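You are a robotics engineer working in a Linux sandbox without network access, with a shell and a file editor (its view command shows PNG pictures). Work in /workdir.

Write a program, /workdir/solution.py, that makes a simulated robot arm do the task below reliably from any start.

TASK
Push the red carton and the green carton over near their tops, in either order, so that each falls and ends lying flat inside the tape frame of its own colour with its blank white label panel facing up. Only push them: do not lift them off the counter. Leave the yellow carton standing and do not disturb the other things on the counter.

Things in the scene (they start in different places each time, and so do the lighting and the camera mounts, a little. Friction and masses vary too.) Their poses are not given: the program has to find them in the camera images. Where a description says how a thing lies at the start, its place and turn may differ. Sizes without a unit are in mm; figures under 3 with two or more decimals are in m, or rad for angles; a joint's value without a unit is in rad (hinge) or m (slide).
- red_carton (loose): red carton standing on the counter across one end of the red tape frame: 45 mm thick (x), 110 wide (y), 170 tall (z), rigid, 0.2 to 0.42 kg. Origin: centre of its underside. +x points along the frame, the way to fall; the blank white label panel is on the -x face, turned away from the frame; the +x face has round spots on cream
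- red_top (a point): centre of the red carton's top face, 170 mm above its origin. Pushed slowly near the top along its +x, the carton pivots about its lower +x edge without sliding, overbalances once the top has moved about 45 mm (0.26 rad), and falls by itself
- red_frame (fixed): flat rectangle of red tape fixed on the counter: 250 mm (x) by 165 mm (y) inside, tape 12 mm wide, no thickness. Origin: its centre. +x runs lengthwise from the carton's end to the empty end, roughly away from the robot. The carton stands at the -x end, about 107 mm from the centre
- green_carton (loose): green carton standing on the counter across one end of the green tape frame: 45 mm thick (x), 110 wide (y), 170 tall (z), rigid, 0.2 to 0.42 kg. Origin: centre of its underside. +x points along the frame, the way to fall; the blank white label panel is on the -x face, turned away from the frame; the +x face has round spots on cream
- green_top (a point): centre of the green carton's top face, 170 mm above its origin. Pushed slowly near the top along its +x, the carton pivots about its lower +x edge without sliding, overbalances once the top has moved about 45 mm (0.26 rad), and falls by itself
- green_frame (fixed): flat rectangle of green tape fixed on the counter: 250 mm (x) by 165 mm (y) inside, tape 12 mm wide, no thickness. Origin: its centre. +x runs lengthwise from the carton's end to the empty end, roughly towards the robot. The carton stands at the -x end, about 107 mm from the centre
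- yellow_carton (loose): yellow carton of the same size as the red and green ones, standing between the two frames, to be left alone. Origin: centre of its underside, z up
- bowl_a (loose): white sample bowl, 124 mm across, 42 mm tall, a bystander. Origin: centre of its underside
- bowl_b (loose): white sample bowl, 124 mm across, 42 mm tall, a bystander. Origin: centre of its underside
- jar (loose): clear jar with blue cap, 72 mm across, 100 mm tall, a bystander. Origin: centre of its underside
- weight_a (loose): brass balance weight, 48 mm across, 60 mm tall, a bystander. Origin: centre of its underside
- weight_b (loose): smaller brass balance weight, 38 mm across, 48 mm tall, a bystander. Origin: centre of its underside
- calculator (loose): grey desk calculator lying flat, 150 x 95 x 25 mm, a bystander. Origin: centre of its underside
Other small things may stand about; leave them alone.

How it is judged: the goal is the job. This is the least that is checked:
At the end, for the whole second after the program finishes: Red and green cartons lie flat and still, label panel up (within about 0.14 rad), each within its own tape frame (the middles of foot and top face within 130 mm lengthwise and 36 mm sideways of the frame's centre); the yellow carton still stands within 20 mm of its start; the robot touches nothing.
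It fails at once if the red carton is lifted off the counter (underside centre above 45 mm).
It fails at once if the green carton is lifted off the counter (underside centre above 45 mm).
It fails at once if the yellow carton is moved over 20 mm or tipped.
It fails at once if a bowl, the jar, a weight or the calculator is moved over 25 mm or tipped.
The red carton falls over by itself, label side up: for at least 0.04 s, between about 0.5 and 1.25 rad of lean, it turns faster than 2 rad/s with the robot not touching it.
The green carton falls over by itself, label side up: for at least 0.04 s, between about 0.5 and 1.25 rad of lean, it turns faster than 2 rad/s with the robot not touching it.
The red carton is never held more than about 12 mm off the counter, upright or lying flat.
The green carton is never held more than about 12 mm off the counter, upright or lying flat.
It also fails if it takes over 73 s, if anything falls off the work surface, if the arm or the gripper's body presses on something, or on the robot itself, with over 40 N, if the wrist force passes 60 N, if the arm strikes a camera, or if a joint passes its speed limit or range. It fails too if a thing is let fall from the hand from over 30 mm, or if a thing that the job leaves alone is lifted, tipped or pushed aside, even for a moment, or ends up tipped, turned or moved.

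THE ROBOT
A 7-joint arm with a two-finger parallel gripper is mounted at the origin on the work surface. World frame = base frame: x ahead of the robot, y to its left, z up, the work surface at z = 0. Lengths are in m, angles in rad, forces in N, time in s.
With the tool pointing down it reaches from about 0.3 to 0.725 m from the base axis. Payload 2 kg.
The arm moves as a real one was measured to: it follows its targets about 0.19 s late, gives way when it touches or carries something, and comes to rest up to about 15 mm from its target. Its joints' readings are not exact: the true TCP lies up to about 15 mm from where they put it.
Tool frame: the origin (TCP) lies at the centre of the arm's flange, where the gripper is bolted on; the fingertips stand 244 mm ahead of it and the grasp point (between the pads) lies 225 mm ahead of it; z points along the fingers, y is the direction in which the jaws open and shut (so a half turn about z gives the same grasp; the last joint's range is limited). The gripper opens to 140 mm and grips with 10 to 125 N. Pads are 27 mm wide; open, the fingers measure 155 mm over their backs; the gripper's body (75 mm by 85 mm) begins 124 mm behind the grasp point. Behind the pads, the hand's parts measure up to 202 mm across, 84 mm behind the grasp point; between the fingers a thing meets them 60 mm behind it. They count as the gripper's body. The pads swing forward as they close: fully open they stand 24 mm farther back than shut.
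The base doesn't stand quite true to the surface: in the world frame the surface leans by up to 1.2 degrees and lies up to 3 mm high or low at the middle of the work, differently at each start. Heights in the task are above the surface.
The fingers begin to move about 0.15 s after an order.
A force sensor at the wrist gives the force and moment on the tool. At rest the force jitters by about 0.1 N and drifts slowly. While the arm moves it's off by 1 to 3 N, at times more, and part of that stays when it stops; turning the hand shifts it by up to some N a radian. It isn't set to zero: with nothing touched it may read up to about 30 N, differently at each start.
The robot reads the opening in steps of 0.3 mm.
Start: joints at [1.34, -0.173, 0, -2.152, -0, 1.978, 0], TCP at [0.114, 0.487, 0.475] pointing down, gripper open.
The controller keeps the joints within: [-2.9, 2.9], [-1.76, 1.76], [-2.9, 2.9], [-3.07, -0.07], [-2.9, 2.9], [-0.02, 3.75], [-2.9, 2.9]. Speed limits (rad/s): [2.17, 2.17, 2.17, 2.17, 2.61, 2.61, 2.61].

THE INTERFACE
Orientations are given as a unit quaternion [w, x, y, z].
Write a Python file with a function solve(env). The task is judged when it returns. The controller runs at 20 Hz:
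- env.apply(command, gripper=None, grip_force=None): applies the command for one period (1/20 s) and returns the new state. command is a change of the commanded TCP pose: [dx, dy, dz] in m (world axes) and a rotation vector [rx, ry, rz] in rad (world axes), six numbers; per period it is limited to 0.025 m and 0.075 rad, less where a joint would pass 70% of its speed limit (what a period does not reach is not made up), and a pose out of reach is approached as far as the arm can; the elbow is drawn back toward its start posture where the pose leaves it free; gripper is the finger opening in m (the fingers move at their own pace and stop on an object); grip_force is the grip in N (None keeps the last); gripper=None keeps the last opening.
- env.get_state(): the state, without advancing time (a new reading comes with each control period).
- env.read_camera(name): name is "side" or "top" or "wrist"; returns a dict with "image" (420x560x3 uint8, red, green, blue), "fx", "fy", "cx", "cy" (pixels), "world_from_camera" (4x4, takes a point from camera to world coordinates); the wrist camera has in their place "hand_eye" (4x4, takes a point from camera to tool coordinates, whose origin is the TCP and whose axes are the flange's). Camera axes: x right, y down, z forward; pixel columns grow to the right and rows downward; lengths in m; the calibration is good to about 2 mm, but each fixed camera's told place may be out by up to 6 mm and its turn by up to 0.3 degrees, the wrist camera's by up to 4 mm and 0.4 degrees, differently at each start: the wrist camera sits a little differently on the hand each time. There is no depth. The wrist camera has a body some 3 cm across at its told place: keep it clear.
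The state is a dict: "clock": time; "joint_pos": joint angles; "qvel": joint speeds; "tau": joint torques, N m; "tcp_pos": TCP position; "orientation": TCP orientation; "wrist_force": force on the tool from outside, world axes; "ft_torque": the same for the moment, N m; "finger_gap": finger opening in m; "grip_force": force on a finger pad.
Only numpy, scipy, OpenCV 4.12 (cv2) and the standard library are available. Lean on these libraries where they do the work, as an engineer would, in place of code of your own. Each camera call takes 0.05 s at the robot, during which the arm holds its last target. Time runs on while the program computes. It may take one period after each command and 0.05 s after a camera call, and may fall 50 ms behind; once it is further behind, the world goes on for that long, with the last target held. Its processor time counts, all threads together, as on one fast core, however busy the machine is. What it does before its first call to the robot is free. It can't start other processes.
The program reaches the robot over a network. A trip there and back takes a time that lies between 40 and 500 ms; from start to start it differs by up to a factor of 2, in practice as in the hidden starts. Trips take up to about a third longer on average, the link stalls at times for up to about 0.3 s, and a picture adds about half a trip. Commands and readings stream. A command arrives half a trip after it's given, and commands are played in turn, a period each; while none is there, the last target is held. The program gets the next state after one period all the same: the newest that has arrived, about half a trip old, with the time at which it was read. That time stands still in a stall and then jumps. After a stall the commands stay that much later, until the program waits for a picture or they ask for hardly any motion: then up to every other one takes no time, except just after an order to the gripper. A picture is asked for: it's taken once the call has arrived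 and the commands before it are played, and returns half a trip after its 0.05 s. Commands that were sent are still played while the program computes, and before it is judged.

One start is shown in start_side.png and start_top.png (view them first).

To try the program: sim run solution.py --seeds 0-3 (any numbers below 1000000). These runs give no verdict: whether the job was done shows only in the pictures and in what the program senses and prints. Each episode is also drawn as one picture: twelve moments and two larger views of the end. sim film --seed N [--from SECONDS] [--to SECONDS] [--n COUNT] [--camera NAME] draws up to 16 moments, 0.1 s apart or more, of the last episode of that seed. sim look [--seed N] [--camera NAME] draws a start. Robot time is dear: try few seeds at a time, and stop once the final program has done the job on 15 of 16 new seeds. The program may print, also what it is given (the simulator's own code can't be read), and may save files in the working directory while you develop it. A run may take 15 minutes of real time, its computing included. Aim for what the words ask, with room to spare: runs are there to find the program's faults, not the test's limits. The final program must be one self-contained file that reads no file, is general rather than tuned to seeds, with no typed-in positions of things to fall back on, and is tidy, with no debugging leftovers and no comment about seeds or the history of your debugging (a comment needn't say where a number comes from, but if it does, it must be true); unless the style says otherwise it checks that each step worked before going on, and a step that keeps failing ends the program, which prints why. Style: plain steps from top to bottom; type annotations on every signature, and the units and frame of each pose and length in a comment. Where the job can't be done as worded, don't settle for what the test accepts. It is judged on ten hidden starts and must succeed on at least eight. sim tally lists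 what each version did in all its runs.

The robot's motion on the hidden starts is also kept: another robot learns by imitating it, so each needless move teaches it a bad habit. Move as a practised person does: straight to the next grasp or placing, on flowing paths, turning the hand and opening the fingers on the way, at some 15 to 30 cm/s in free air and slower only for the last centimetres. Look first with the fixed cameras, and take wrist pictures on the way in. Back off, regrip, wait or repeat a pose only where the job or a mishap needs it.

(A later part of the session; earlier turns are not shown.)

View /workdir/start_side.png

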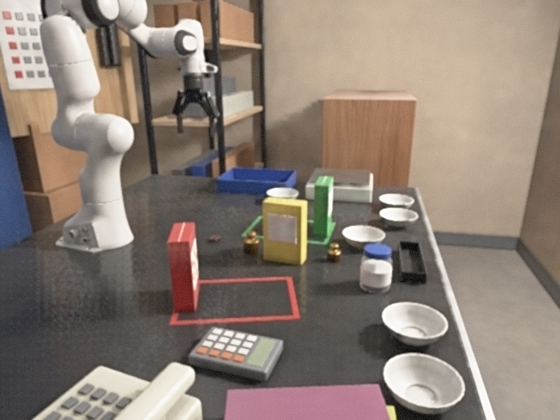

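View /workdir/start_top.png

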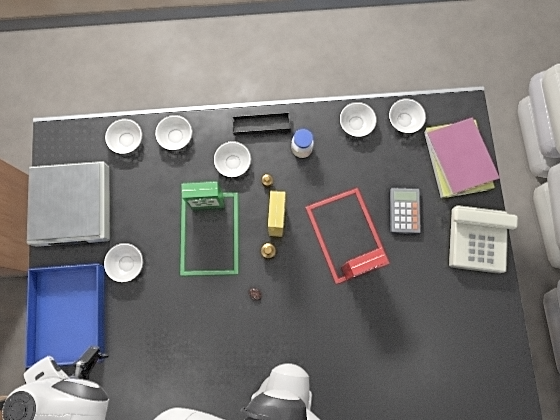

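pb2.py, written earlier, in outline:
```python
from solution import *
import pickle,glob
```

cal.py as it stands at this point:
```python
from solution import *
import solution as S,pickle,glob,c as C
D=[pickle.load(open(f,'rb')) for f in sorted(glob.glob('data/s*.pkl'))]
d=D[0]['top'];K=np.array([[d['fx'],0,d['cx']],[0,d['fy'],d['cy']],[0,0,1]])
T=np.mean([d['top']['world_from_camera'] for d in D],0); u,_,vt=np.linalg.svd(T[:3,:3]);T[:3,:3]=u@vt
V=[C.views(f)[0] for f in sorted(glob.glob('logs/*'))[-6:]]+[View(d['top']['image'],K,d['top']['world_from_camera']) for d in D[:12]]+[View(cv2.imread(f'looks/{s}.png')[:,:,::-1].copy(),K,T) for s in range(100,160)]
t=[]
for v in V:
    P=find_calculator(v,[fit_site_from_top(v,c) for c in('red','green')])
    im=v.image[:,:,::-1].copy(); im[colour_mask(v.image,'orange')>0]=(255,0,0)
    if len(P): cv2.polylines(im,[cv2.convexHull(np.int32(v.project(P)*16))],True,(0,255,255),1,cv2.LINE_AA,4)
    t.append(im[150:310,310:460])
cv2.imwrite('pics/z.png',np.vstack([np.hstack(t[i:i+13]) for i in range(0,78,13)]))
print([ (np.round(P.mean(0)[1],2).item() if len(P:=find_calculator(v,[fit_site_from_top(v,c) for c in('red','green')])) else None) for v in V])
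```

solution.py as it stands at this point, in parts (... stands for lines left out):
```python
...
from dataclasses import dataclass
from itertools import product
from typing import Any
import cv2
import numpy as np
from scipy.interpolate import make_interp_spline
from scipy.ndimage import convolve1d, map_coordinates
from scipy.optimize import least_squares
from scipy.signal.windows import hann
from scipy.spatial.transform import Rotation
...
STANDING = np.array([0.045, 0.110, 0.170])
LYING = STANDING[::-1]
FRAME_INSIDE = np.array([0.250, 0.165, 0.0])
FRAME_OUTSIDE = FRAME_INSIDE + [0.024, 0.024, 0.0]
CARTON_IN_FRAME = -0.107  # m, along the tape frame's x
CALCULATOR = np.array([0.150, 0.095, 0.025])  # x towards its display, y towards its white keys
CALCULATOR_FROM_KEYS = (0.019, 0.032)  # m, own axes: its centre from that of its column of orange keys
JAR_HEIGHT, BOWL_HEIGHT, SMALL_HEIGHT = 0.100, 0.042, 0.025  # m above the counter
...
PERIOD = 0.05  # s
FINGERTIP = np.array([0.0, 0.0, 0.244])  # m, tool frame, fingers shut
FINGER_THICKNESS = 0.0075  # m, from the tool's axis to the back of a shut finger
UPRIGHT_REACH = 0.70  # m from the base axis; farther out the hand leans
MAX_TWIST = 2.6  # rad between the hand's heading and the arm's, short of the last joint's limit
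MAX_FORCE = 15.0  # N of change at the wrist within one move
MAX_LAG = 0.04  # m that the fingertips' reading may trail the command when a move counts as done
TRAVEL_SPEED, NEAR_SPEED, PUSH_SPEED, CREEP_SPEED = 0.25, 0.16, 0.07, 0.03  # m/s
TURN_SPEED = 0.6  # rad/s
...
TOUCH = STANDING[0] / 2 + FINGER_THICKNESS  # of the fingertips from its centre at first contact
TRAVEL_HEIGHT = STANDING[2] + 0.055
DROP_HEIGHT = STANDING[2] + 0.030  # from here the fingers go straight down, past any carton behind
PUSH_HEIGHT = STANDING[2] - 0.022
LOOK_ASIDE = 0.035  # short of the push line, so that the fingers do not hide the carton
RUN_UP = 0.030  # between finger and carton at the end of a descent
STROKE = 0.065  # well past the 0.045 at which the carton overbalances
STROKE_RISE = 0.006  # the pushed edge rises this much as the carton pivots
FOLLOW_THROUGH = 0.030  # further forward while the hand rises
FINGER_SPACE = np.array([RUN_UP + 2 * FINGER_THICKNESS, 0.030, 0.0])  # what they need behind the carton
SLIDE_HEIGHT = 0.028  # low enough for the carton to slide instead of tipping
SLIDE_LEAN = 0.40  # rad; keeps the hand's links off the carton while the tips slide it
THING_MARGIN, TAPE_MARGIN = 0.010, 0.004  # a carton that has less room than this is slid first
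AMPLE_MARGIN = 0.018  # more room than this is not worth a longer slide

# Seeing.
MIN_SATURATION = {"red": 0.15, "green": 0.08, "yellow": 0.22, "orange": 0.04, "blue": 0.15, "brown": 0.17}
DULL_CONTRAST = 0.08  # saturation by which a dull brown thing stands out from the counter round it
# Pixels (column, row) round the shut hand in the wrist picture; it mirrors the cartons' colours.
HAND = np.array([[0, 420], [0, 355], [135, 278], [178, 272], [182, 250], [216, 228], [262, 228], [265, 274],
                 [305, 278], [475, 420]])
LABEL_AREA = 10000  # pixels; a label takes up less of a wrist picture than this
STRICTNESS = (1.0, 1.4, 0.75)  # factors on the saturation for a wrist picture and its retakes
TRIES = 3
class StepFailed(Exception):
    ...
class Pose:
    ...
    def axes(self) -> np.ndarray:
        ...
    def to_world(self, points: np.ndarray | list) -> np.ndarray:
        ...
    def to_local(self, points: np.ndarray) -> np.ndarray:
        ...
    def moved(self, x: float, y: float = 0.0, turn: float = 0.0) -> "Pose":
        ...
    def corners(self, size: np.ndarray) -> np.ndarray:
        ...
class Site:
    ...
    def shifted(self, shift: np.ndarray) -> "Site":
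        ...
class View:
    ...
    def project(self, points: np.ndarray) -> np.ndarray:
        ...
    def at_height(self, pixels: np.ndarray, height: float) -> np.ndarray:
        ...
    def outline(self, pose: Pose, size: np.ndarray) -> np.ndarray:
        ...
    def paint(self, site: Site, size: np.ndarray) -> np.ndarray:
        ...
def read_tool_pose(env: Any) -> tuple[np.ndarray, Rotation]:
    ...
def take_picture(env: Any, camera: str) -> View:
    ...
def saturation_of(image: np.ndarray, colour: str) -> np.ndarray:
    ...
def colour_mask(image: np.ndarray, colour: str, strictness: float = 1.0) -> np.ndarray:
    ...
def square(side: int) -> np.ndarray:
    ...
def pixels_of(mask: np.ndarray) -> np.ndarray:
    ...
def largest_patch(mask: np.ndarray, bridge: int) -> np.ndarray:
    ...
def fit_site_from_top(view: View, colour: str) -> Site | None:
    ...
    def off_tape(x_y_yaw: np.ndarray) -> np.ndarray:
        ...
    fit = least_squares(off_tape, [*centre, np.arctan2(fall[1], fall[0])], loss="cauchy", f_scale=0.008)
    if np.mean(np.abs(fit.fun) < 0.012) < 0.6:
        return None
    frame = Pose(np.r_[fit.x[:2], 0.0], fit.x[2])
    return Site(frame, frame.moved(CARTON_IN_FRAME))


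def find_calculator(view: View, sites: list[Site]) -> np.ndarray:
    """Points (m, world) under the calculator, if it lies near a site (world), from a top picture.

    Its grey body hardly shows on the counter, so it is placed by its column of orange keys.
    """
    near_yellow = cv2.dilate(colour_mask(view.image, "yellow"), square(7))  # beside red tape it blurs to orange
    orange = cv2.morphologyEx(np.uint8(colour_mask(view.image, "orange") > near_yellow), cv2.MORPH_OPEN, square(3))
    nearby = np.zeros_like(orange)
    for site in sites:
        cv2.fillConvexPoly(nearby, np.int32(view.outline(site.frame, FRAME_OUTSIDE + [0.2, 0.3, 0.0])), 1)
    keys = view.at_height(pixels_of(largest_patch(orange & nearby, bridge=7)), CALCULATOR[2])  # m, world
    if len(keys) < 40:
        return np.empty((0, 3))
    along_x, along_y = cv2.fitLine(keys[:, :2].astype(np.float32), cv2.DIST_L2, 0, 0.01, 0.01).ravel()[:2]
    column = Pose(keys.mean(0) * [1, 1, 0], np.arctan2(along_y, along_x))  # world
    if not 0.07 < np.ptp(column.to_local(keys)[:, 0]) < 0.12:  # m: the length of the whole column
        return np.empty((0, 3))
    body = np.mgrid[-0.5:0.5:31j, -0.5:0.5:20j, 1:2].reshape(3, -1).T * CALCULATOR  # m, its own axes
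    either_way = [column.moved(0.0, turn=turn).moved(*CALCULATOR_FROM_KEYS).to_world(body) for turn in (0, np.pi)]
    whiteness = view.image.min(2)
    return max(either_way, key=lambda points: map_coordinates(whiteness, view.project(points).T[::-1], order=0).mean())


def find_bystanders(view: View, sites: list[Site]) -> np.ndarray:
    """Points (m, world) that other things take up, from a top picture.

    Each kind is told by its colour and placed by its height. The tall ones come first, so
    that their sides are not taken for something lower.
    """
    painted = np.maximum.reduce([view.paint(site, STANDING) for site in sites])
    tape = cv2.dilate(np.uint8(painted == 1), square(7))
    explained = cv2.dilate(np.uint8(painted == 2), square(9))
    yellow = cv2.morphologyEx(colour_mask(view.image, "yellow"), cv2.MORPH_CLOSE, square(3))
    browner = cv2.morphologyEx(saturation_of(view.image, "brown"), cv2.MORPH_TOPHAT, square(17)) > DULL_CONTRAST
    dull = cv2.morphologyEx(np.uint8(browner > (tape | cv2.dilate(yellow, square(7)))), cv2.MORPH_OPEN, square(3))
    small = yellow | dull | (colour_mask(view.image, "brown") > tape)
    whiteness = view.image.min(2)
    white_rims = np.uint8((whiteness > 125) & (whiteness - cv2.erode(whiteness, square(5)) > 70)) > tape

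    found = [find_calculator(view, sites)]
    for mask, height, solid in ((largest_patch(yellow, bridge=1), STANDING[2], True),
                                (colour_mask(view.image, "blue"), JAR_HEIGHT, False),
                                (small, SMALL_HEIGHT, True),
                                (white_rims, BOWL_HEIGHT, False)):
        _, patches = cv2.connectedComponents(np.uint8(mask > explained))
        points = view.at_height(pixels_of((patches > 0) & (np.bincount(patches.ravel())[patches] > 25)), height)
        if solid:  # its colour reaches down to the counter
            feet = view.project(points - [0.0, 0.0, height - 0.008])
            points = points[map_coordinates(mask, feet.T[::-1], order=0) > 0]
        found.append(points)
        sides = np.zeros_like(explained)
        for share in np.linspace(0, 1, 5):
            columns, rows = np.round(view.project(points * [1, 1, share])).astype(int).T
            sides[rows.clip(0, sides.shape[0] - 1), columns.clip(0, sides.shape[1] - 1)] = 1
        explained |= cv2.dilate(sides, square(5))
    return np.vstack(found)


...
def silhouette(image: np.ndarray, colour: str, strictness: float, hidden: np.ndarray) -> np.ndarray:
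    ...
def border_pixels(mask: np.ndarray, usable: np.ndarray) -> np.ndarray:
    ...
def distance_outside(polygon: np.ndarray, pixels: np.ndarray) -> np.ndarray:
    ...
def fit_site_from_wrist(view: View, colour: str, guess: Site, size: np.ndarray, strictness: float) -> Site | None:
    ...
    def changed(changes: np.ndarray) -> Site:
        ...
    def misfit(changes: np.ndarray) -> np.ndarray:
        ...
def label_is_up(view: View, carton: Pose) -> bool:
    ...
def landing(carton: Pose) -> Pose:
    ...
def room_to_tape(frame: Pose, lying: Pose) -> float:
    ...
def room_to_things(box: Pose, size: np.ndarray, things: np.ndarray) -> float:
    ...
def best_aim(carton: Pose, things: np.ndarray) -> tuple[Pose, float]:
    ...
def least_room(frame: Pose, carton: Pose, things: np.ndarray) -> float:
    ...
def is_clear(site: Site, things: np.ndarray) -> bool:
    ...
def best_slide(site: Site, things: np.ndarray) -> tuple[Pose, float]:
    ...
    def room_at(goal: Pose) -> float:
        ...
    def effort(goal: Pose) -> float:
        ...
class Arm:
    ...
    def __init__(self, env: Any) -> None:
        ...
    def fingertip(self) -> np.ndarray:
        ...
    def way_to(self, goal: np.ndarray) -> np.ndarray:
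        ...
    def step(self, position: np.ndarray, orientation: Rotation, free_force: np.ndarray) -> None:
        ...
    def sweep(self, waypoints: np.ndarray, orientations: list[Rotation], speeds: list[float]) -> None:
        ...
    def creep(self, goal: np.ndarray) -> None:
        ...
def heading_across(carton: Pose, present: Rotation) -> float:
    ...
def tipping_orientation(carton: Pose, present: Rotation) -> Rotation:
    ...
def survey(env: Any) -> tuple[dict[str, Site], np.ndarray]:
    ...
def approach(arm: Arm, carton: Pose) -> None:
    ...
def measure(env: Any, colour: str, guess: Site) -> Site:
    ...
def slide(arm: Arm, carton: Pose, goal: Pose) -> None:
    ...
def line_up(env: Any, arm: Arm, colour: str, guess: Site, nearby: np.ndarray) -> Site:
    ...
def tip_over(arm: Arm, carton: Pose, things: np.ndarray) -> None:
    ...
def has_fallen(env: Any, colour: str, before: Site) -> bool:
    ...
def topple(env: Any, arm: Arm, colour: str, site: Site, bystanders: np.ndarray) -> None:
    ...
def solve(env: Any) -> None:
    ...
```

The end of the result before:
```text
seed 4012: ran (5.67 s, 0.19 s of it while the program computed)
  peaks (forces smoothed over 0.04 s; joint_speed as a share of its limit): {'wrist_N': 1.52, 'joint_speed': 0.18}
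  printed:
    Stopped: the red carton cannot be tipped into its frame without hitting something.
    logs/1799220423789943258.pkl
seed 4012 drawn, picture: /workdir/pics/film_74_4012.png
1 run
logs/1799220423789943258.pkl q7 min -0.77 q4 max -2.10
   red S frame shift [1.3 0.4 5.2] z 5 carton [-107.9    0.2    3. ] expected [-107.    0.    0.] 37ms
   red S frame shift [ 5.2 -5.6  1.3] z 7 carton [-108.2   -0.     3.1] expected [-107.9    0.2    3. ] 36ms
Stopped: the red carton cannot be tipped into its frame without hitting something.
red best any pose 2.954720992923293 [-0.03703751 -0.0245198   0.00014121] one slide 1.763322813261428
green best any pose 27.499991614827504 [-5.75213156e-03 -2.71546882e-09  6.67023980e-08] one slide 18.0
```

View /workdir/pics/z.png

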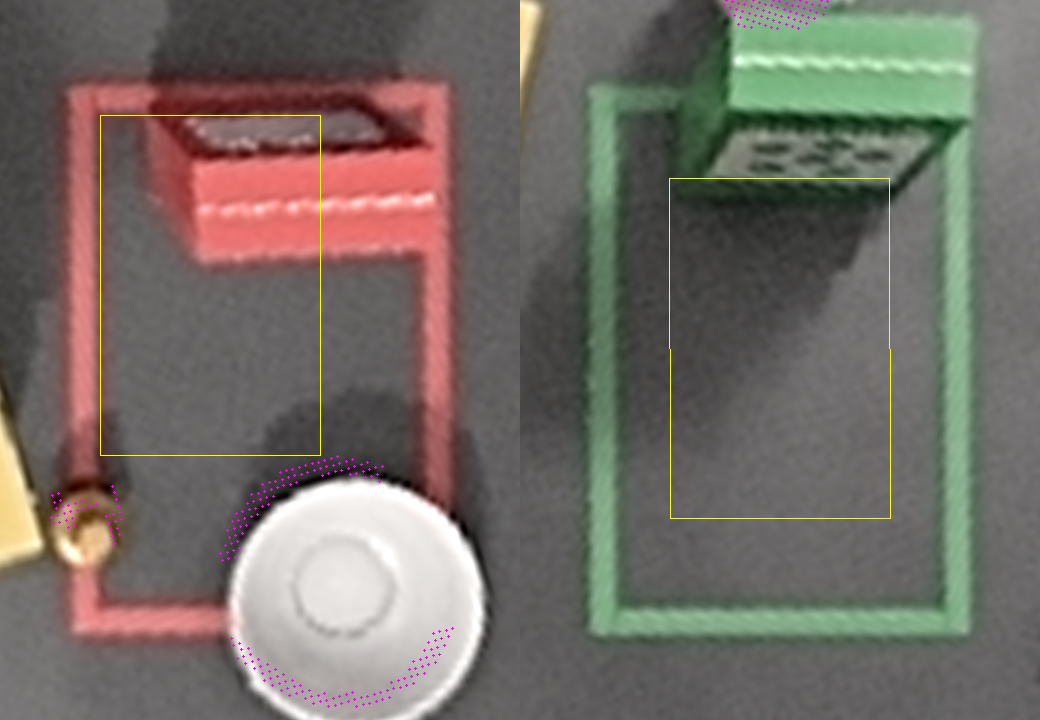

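```bash
cd /workdir && sim run solution.py --seeds 4009; sim tally | tail -1
```

```text
seed 4009: ran (22.84 s, 0.12 s of it while the program computed)
  peaks (forces smoothed over 0.04 s; joint_speed as a share of its limit): {'wrist_N': 1.61, 'joint_speed': 0.65}
  printed:
    The green carton has 4 mm of room to fall: sliding it first.
    The green carton lies label up, 13 mm clear of its tape.
    The red carton lies label up, 21 mm clear of its tape.
seed 4009 drawn, picture: /workdir/pics/film_75_4009.png
1 run
version 15, solution.py as it stands: 1 runs, on seeds 4009; peak wrist force 2 N, highest fall 0 mm, largest shift of a thing to be left alone 0 mm
```

```bash
cd /workdir && sim run solution.py --seeds 5000-5003 | grep -v drawn; sim tally | tail -1
```

```text
seed 5000: ran (13.77 s)
  peaks (forces smoothed over 0.04 s; joint_speed as a share of its limit): {'wrist_N': 1.64, 'joint_speed': 0.42}
  printed:
    The green carton lies label up, 23 mm clear of its tape.
    The red carton lies label up, 23 mm clear of its tape.
seed 5001: ran (13.53 s, 0.05 s of it while the program computed)
  peaks (forces smoothed over 0.04 s; joint_speed as a share of its limit): {'wrist_N': 1.62, 'joint_speed': 0.27}
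  printed:
    The green carton lies label up, 20 mm clear of its tape.
    The red carton lies label up, 26 mm clear of its tape.
seed 5002: ran (12.87 s)
  peaks (forces smoothed over 0.04 s; joint_speed as a share of its limit): {'wrist_N': 1.61, 'joint_speed': 0.21}
  printed:
    The red carton lies label up, 22 mm clear of its tape.
    The green carton lies label up, 22 mm clear of its tape.
seed 5003: ran (4.73 s, 0.2 s of it while the program computed)
  peaks (forces smoothed over 0.04 s; joint_speed as a share of its limit): {'wrist_N': 1.63, 'joint_speed': 0.21}
  printed:
    Stopped: the red carton cannot be tipped into its frame without hitting something.
4 run
version 15, solution.py as it stands: 5 runs, on seeds 4009,5000-5003; peak wrist force 2 N, highest fall 0 mm, largest shift of a thing to be left alone 0 mm
```

```bash
cd /workdir && cp $(ls -t pics/film_*_5003.png | head -1) pics/z.png
```

View /workdir/pics/z.png

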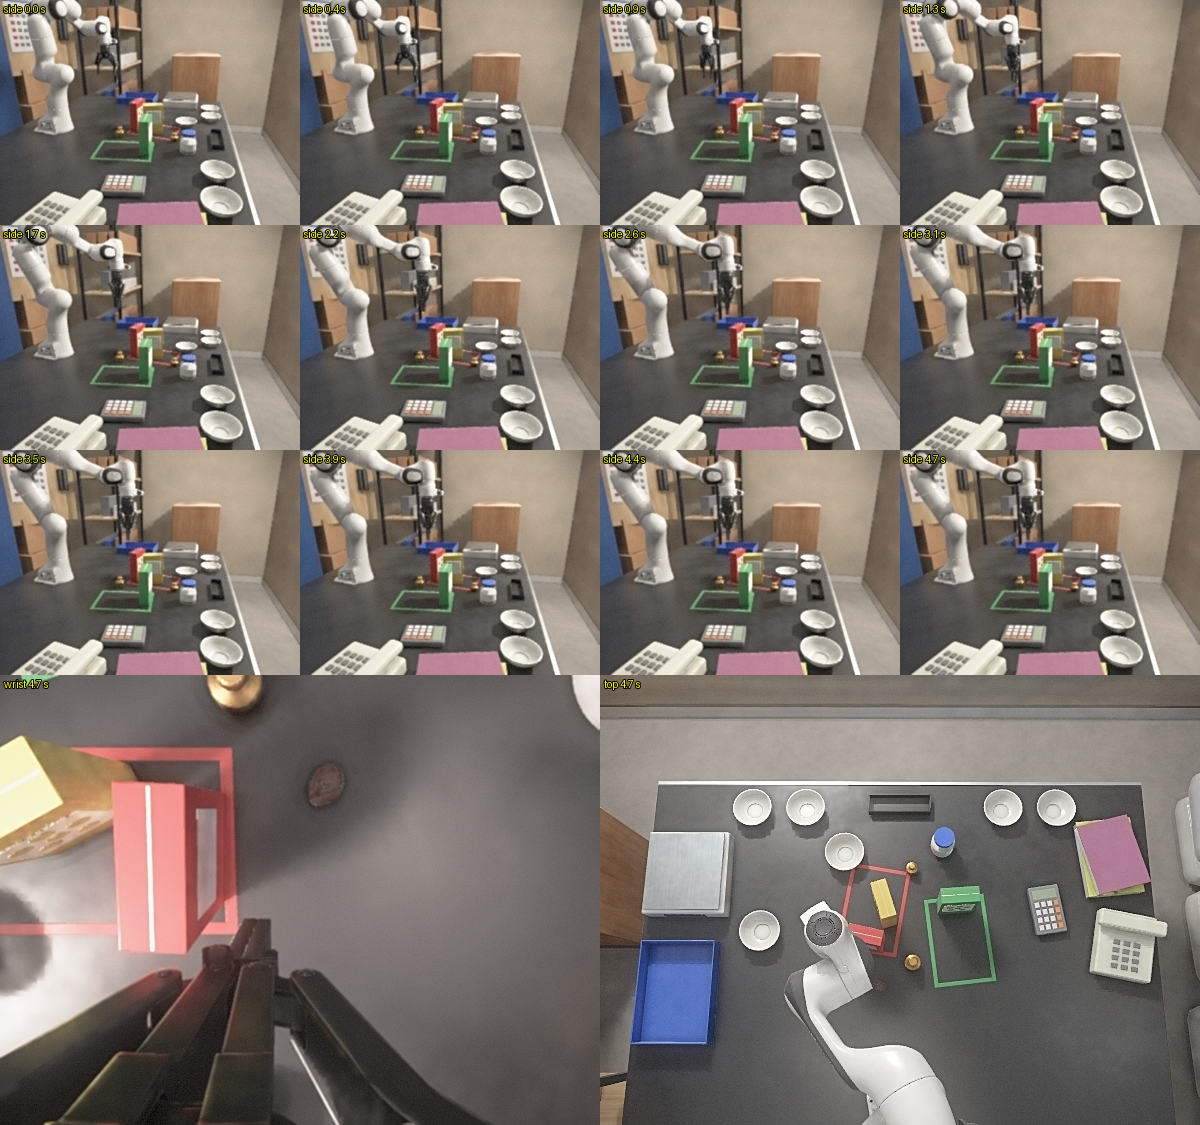

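```bash
cd /workdir && for r in 5004-5007 5008-5011 5012-5015; do sim run solution.py --seeds $r | grep -v drawn; sim tally | tail -1; done
```

```text
seed 5004: ran (25.47 s, 0.14 s of it while the program computed)
  peaks (forces smoothed over 0.04 s; joint_speed as a share of its limit): {'wrist_N': 1.62, 'joint_speed': 0.34}
  printed:
    The green carton lies label up, 23 mm clear of its tape.
    The red carton has 5 mm of room to fall: sliding it first.
    The red carton lies label up, 13 mm clear of its tape.
seed 5005: ran (13.61 s, 0.05 s of it while the program computed)
  peaks (forces smoothed over 0.04 s; joint_speed as a share of its limit): {'wrist_N': 1.62, 'joint_speed': 0.35}
  printed:
    The green carton lies label up, 15 mm clear of its tape.
    The red carton lies label up, 22 mm clear of its tape.
seed 5006: ran (11.97 s)
  peaks (forces smoothed over 0.04 s; joint_speed as a share of its limit): {'wrist_N': 1.66, 'joint_speed': 0.23}
  printed:
    The red carton lies label up, 21 mm clear of its tape.
    The green carton lies label up, 21 mm clear of its tape.
seed 5007: ran (14.19 s, 0.07 s of it while the program computed)
  peaks (forces smoothed over 0.04 s; joint_speed as a share of its limit): {'wrist_N': 1.53, 'joint_speed': 0.27}
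  printed:
    The green carton lies label up, 11 mm clear of its tape.
    The red carton lies label up, 23 mm clear of its tape.
4 run
version 15, solution.py as it stands: 9 runs, on seeds 4009,5000-5007; peak wrist force 2 N, highest fall 0 mm, largest shift of a thing to be left alone 0 mm
seed 5008: ran (12.5 s, 0.05 s of it while the program computed)
  peaks (forces smoothed over 0.04 s; joint_speed as a share of its limit): {'wrist_N': 1.66, 'joint_speed': 0.28}
  printed:
    The red carton lies label up, 22 mm clear of its tape.
    The green carton lies label up, 21 mm clear of its tape.
seed 5009: ran (23.42 s, 0.13 s of it while the program computed)
  peaks (forces smoothed over 0.04 s; joint_speed as a share of its limit): {'wrist_N': 1.64, 'joint_speed': 0.29}
  printed:
    The green carton lies label up, 19 mm clear of its tape.
    The red carton has -10 mm of room to fall: sliding it first.
    The red carton lies label up, 12 mm clear of its tape.
seed 5010: ran (12.63 s)
  peaks (forces smoothed over 0.04 s; joint_speed as a share of its limit): {'wrist_N': 1.62, 'joint_speed': 0.3}
  printed:
    The green carton lies label up, 22 mm clear of its tape.
    The red carton lies label up, 22 mm clear of its tape.
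seed 5011: ran (4.48 s, 0.17 s of it while the program computed)
  peaks (forces smoothed over 0.04 s; joint_speed as a share of its limit): {'wrist_N': 1.54, 'joint_speed': 0.2}
  printed:
    Stopped: the red carton cannot be tipped into its frame without hitting something.
4 run
version 15, solution.py as it stands: 13 runs, on seeds 4009,5000-5011; peak wrist force 2 N, highest fall 0 mm, largest shift of a thing to be left alone 0 mm
seed 5012: ran (21.65 s, 0.11 s of it while the program computed)
  peaks (forces smoothed over 0.04 s; joint_speed as a share of its limit): {'wrist_N': 1.66, 'joint_speed': 0.35}
  printed:
    The red carton lies label up, 18 mm clear of its tape.
    The green carton has -7 mm of room to fall: sliding it first.
    The green carton lies label up, 14 mm clear of its tape.
seed 5013: ran (12.69 s)
  peaks (forces smoothed over 0.04 s; joint_speed as a share of its limit): {'wrist_N': 1.63, 'joint_speed': 0.32}
  printed:
    The green carton lies label up, 18 mm clear of its tape.
    The red carton lies label up, 20 mm clear of its tape.
seed 5014: ran (3.82 s, 0.11 s of it while the program computed)
  peaks (forces smoothed over 0.04 s; joint_speed as a share of its limit): {'wrist_N': 1.63, 'joint_speed': 0.27}
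  printed:
    Stopped: the red carton cannot be tipped into its frame without hitting something.
seed 5015: ran (15.64 s, 0.42 s of it while the program computed)
  peaks (forces smoothed over 0.04 s; joint_speed as a share of its limit): {'wrist_N': 1.63, 'joint_speed': 0.33}
  printed:
    The green carton has -21 mm of room to fall: sliding it first.
    Stopped: the green carton cannot be tipped into its frame without hitting something.
4 run
version 15, solution.py as it stands: 17 runs, on seeds 4009,5000-5015; peak wrist force 2 N, highest fall 0 mm, largest shift of a thing to be left alone 0 mm
```

```bash
cd /workdir && python3 - <<'E'
import cv2,glob,numpy as np
T=[cv2.imread(sorted(glob.glob(f'pics/film_*_{s}.png'))[-1])[675:] for s in (5011,5014,5015)]
cv2.imwrite('pics/z.png',np.vstack(T))
E
for s in 5011 5014 5015 5003 4006; do sim look --seed $s --camera top; done
```

View /workdir/pics/z.png

```text
picture: /workdir/pics/look_63.png
picture: /workdir/pics/look_64.png
picture: /workdir/pics/look_65.png
picture: /workdir/pics/look_66.png
picture: /workdir/pics/look_67.png
```

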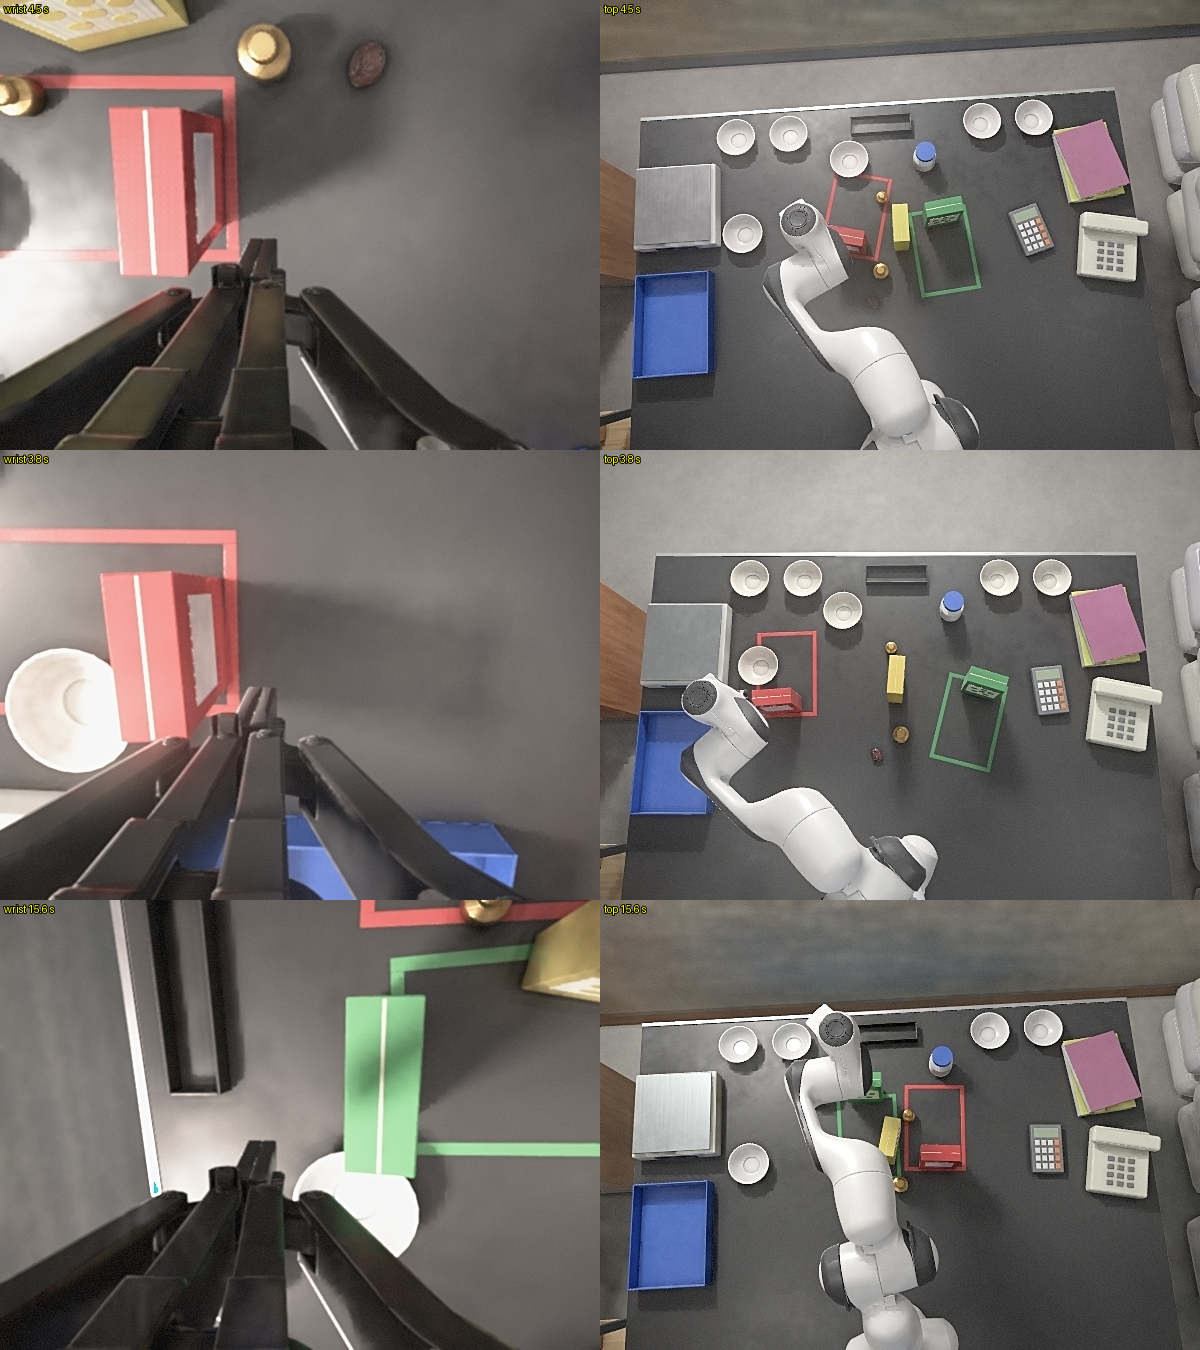

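```bash
cd /workdir && i=63; for s in 5011 5014 5015 5003 4006; do cp pics/look_$i.png looks/$s.png; i=$((i+1)); done; cat > pb6.py <<'E'
from solution import *
import pickle,glob,sys
from scipy.optimize import differential_evolution as de
from pb2 import views
V=views(); v0=V[-1][1]
V=[(str(s),View(cv2.imread(f'looks/{s}.png')[:,:,::-1].copy(),v0.intrinsics,v0.world_from_camera)) for s in (5011,5014,5015,5003,4006)]+V
T=[]
for n,v in V:
  F={c:fit_site_from_top(v,c) for c in('red','green')}; O=find_bystanders(v,list(F.values()))
  for c,st in F.items():
    f=st.frame; l=f.to_local(O); l=l[(np.abs(l[:, :2]) < FRAME_OUTSIDE[:2] / 2 + [0.11, 0.01]).all(1)]; o=f.to_world(l)
    if least_room(f,st.carton,o)>.008: continue
    one=best_slide(st,o)[1]*1e3
    if one>9: continue
    r=de(lambda p:-min(room_to_tape(f,f.moved(*p)),room_to_things(f.moved(*p),LYING,o)),[(-.05,.05),(-.04,.04),(-.3,.3)],seed=0,tol=.02)
    print(n,c,'now %.0f best any pose %.1f'%(least_room(f,st.carton,o)*1e3,-r.fun*1e3),(r.x*[1e3,1e3,100]).round(),'one slide %.1f'%one)
    g=np.mgrid[-.18:.18:.001,-.13:.13:.001].transpose(1,2,0)
    px=v.project(f.to_world(np.c_[g.reshape(-1,2),np.full(g.shape[0]*g.shape[1],.0)])).reshape(*g.shape).astype(np.float32)
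    im=cv2.remap(v.image,px,None,cv2.INTER_CUBIC)[:,:,::-1].copy()
    for x,y,_ in l: cv2.circle(im,(int(y*1e3+130),int(x*1e3+180)),0,(255,0,255),-1)
    q=f.to_local(f.moved(*r.x).corners(LYING))[:,1::-1]*1e3+[130,180]; cv2.polylines(im,[cv2.convexHull(q.astype(np.int32))],True,(0,255,255)); T.append(im)
    cv2.putText(im,f'{n} {-r.fun*1e3:.0f} / {one:.0f}',(2,15),0,.5,(0,255,255))
while len(T)%6: T.append(T[0]*0)
cv2.imwrite('pics/z.png',np.vstack([np.hstack(T[i:i+6]) for i in range(0,len(T),6)]))
E
OMP_NUM_THREADS=1 python3 pb6.py
```

View /workdir/pics/z.png

```text
5011 red now -53 best any pose -8.7 [49. 35.  0.] one slide -53.4
5014 red now -37 best any pose -4.8 [-21. -32.  -0.] one slide -6.7
5015 green now -20 best any pose 4.0 [-36. -23.  -0.] one slide 3.6
5003 red now -55 best any pose -11.6 [-50.  39.   0.] one slide -13.1
4006 green now -55 best any pose -25.0 [-50.  39.  13.] one slide -31.3
L3153 green now -9 best any pose 9.3 [-22. -18.  -0.] one slide 8.8
L9691 green now -12 best any pose 7.9 [-11.  20.  -0.] one slide 7.3
L5942 green now -12 best any pose 7.9 [-11.  20.  -0.] one slide 7.3
L3836 red now -26 best any pose 3.0 [-37.  25.   0.] one slide 0.7
L5680 red now -53 best any pose -6.9 [-47. -12.   0.] one slide -7.3
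L5680 green now -8 best any pose 9.7 [-6. 18. -0.] one slide 8.8
L3641 green now -55 best any pose -15.2 [-50.  38.  -6.] one slide -21.3
L2722 red now -30 best any pose 1.8 [-38.  26.   0.] one slide 0.1
L3258 red now -32 best any pose 3.0 [-37. -25.   0.] one slide 1.8
D9 green now -9 best any pose 9.3 [-22. -18.  -0.] one slide 8.8
D12 red now -53 best any pose -6.9 [-47. -12.   0.] one slide -7.3
D12 green now -8 best any pose 9.7 [-6. 18. -0.] one slide 8.8
104 red now -54 best any pose -8.3 [-48. -25.  -0.] one slide -9.3
119 red now -30 best any pose 1.9 [-38. -24.   0.] one slide 0.5
139 red now -26 best any pose 3.0 [-37.  24.   0.] one slide 0.8
140 green now -11 best any pose 8.2 [-29.  19.  -0.] one slide 7.3
153 red now -19 best any pose 10.2 [-30.  17.  -0.] one slide 8.5
155 red now -46 best any pose -3.6 [-44.  29.  -0.] one slide -4.8
```

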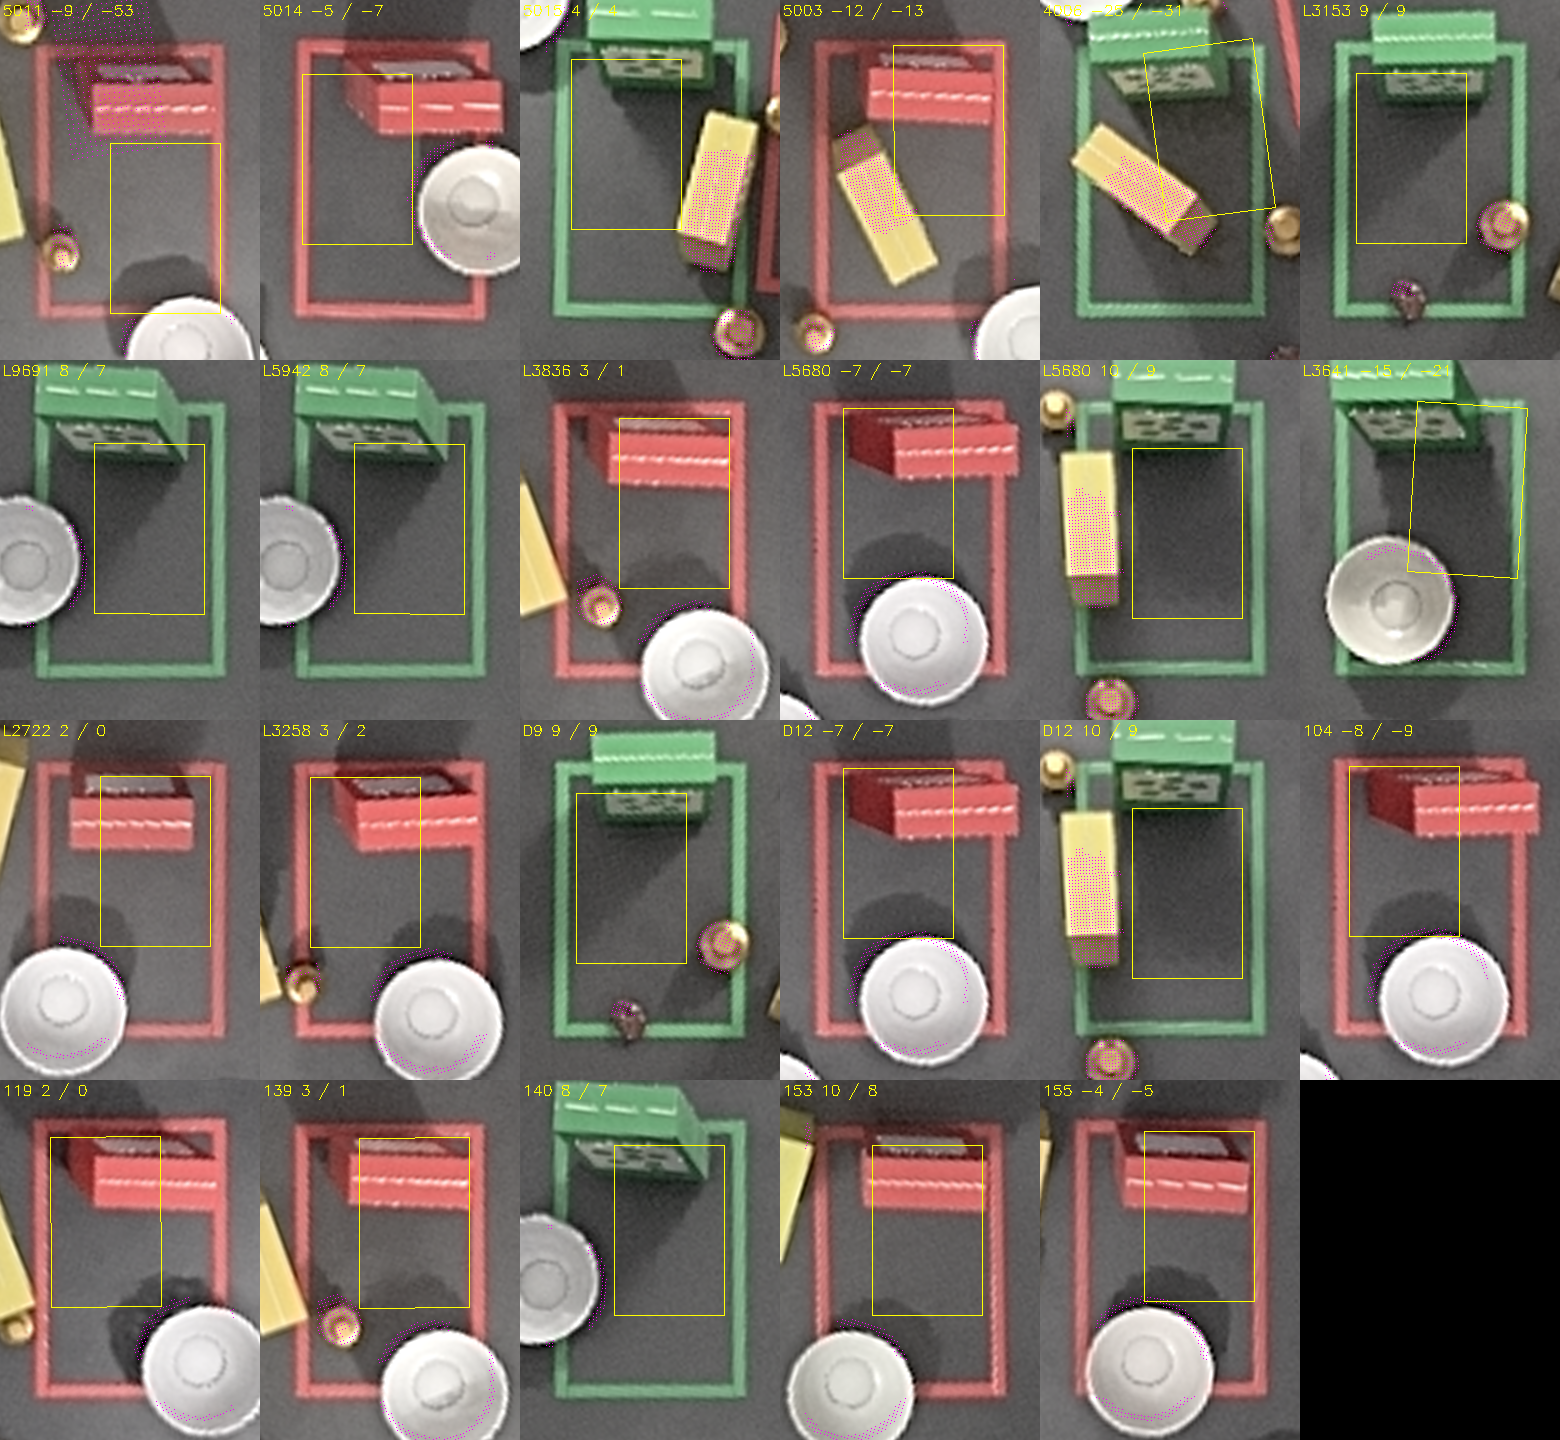

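```bash
cd /workdir && cat > pb7.py <<'E'
import solution as S
from solution import *
from pb2 import views
V=views(); v0=V[-1][1]
V=[(str(s),View(cv2.imread(f'looks/{s}.png')[:,:,::-1].copy(),v0.intrinsics,v0.world_from_camera)) for s in (5011,5014,5015,5003,4006)]+V
T=[]
for n,v in V:
    F={c:fit_site_from_top(v,c) for c in('red','green')}
    P=find_calculator(v,list(F.values()))
    if not len(P): continue
    w=map_coordinates(v.image.min(2),v.project(P).T[::-1],order=0)
    print(n,'mean %.0f white %.2f'%(w.mean(),(w>150).mean()),end=' | ')
    if n=='5011':
        im=v.image[:,:,::-1].copy(); im[colour_mask(v.image,'orange')>0]=(255,0,255)
        z=lambda a:cv2.resize(a[130:300,180:440],None,fx=3,fy=3,interpolation=0)
        cv2.imwrite('pics/z.png',np.hstack([z(v.image[:,:,::-1]),z(im)]))
E
OMP_NUM_THREADS=1 python3 pb7.py
```

View /workdir/pics/z.png

```text
5011 mean 85 white 0.02 | L5788 mean 149 white 0.44 | L3153 mean 158 white 0.58 | L6410 mean 147 white 0.42 | L5908 mean 152 white 0.44 | L2493 mean 156 white 0.53 | L5227 mean 152 white 0.45 | L3481 mean 147 white 0.42 | L5722 mean 152 white 0.44 | L6708 mean 150 white 0.44 | L3641 mean 149 white 0.45 | L0343 mean 108 white 0.17 | L4864 mean 143 white 0.42 | L2722 mean 153 white 0.47 | L5066 mean 158 white 0.50 | L0311 mean 159 white 0.58 | L0103 mean 157 white 0.49 | L8451 mean 151 white 0.49 | L3258 mean 148 white 0.47 | D4 mean 153 white 0.51 | D5 mean 147 white 0.38 | D7 mean 149 white 0.44 | D8 mean 149 white 0.49 | D9 mean 158 white 0.58 | 102 mean 148 white 0.40 | 103 mean 147 white 0.43 | 106 mean 152 white 0.49 | 108 mean 154 white 0.50 | 109 mean 152 white 0.48 | 117 mean 163 white 0.59 | 118 mean 149 white 0.44 | 126 mean 142 white 0.30 | 127 mean 153 white 0.59 | 128 mean 135 white 0.36 | 129 mean 148 white 0.40 | 134 mean 157 white 0.53 | 135 mean 166 white 0.61 | 137 mean 168 white 0.72 | 145 mean 152 white 0.48 | 147 mean 160 white 0.64 | 148 mean 160 white 0.58 | 150 mean 138 white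 0.37 | 154 mean 153 white 0.46 |
```

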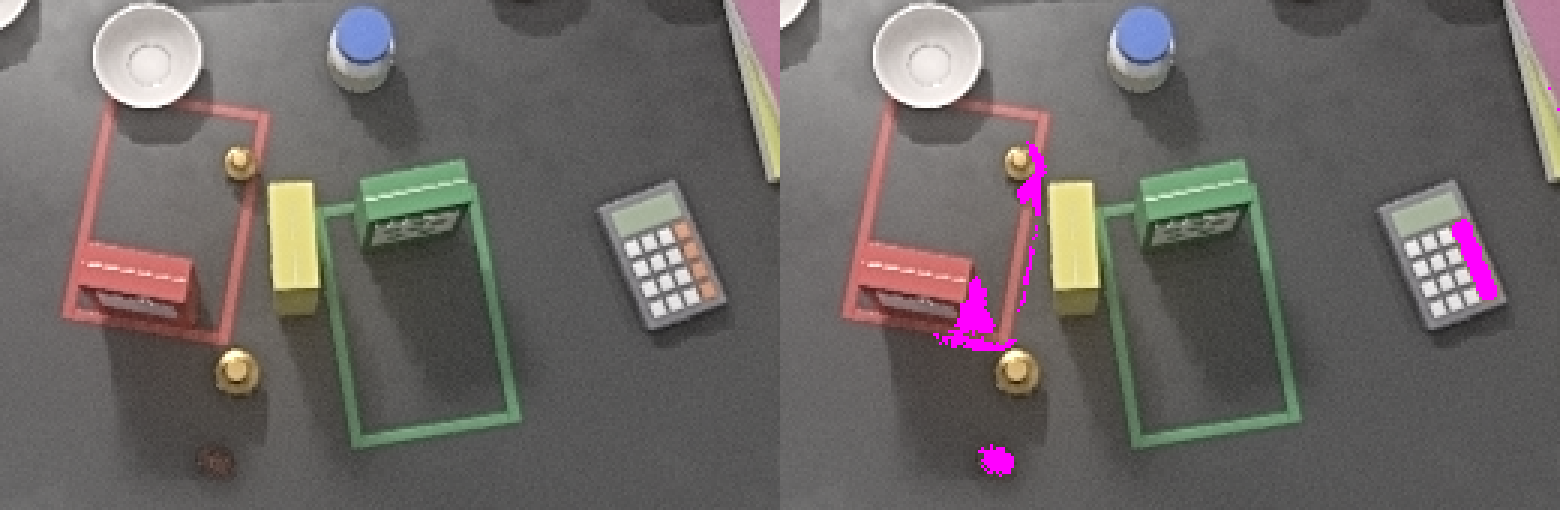

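```bash
cd /workdir && cp solution.py v5.py && python3 - <<'E'
s=open('solution.py').read()
old=s[s.index('def find_calculator('):s.index('def find_bystanders(')]
new='''def find_calculator(view: View, sites: list[Site]) -> np.ndarray:
    """Points (m, world) under the calculator, if it lies near a site (world), from a top picture.

    Its grey body hardly shows on the counter, so it is placed by a column of orange keys that
    has white keys beside it.
    """
    near_yellow = cv2.dilate(colour_mask(view.image, "yellow"), square(7))  # beside red tape it blurs to orange
    orange = cv2.morphologyEx(np.uint8(colour_mask(view.image, "orange") > near_yellow), cv2.MORPH_OPEN, square(3))
    nearby = np.zeros_like(orange)
    for site in sites:
        cv2.fillConvexPoly(nearby, np.int32(view.outline(site.frame, FRAME_OUTSIDE + [0.2, 0.3, 0.0])), 1)
    white_keys = np.uint8(cv2.morphologyEx(view.image.min(2), cv2.MORPH_TOPHAT, square(9)) > 50)
    body = np.mgrid[-0.5:0.5:31j, -0.5:0.5:20j, 1:2].reshape(3, -1).T * CALCULATOR  # m, its own axes

    best, best_share = np.empty((0, 3)), MIN_KEY_SHARE
    count, patches = cv2.connectedComponents(cv2.dilate(orange & nearby, square(7)))
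    for patch in range(1, count):
        keys = view.at_height(pixels_of(orange & nearby & (patches == patch)), CALCULATOR[2])  # m, world
        if len(keys) < 40:
            continue
        along_x, along_y = cv2.fitLine(keys[:, :2].astype(np.float32), cv2.DIST_L2, 0, 0.01, 0.01).ravel()[:2]
        column = Pose(keys.mean(0) * [1, 1, 0], np.arctan2(along_y, along_x))  # world
        if not 0.07 < np.ptp(column.to_local(keys)[:, 0]) < 0.12:  # m: the length of the whole column
            continue
        for turn in (0.0, np.pi):
            points = column.moved(0.0, turn=turn).moved(*CALCULATOR_FROM_KEYS).to_world(body)  # m, world
            share = map_coordinates(white_keys, view.project(points).T[::-1], order=0).mean()
            if share > best_share:
                best, best_share = points, share
    return best


'''
s=s.replace(old,new)
s=s.replace('''DULL_CONTRAST =''','''MIN_KEY_SHARE = 0.14  # of the calculator's top that shows as white keys
DULL_CONTRAST =''')
open('solution.py','w').write(s)
open('tmpsol.py','w').write(s.replace("            if share > best_share:","            print('%.2f'%share,end=' ')\n            if share > best_share:"))
E
cat > pb7.py <<'E'
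import v5
from tmpsol import *
from pb2 import views
V=views(); v0=V[-1][1]
V=[(str(s),View(cv2.imread(f'looks/{s}.png')[:,:,::-1].copy(),v0.intrinsics,v0.world_from_camera)) for s in (5011,5014,5015,5003,4006)]+V
T=[]
for n,v in V:
    F={c:fit_site_from_top(v,c) for c in('red','green')}
    P=find_calculator(v,list(F.values())); Q=v5.find_calculator(v,list(F.values()))
    if len(P) or len(Q): print(n,len(P),len(Q),'' if len(P)!=len(Q) else round(abs(P-Q).max()*1e3))
    if len(P)!=len(Q) or n=='L0343' or (len(P) and abs(P-Q).max()>.003):
        im=v.image[:,:,::-1].copy()
        for X,co in((P,(255,0,255)),(Q,(255,255,0))):
            if len(X): cv2.polylines(im,[cv2.convexHull(np.int32(v.project(X)))],True,co)
        T.append(cv2.resize(im[110:330,100:480],None,fx=2,fy=2))
while len(T)%2: T.append(T[0]*0)
cv2.imwrite('pics/z.png',np.vstack([np.hstack(T[i:i+2]) for i in range(0,len(T),2)]))
E
OMP_NUM_THREADS=1 python3 pb7.py
```

View /workdir/pics/z.png

```text
0.07 0.05 5011 0 620 
0.36 0.11 L5788 620 620 0
0.25 0.07 L3153 620 620 0
0.24 0.06 L6410 620 620 0
0.26 0.07 L5908 620 620 0
0.21 0.06 L2493 620 620 0
0.25 0.06 L5227 620 620 0
0.24 0.06 L3481 620 620 0
0.26 0.07 L5722 620 620 0
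0.30 0.10 L6708 620 620 0
0.21 0.05 L3641 620 620 0
0.25 0.09 L0343 620 620 0
0.25 0.07 L4864 620 620 0
0.23 0.04 L2722 620 620 0
0.27 0.10 L5066 620 620 0
0.22 0.05 L0311 620 620 0
0.26 0.06 L0103 620 620 0
0.28 0.13 L8451 620 620 0
0.27 0.07 L3258 620 620 0
0.31 0.10 D4 620 620 0
0.26 0.05 D5 620 620 0
0.36 0.11 D7 620 620 0
0.25 0.08 D8 620 620 0
0.25 0.07 D9 620 620 0
0.21 0.02 102 620 620 0
0.22 0.06 103 620 620 0
0.28 0.11 106 620 620 0
0.23 0.05 108 620 620 0
0.36 0.11 109 620 620 0
0.23 0.04 117 620 620 0
0.28 0.10 118 620 620 0
0.28 0.09 126 620 620 0
0.21 0.06 127 620 620 0
0.30 0.11 128 620 620 0
0.28 0.07 129 620 620 0
0.35 0.09 134 620 620 0
0.30 0.11 135 620 620 0
0.22 0.04 137 620 620 0
0.22 0.05 145 620 620 0
0.25 0.15 147 620 620 0
0.24 0.05 148 620 620 0
0.27 0.10 150 620 620 0
0.25 0.06 154 620 620 0
```

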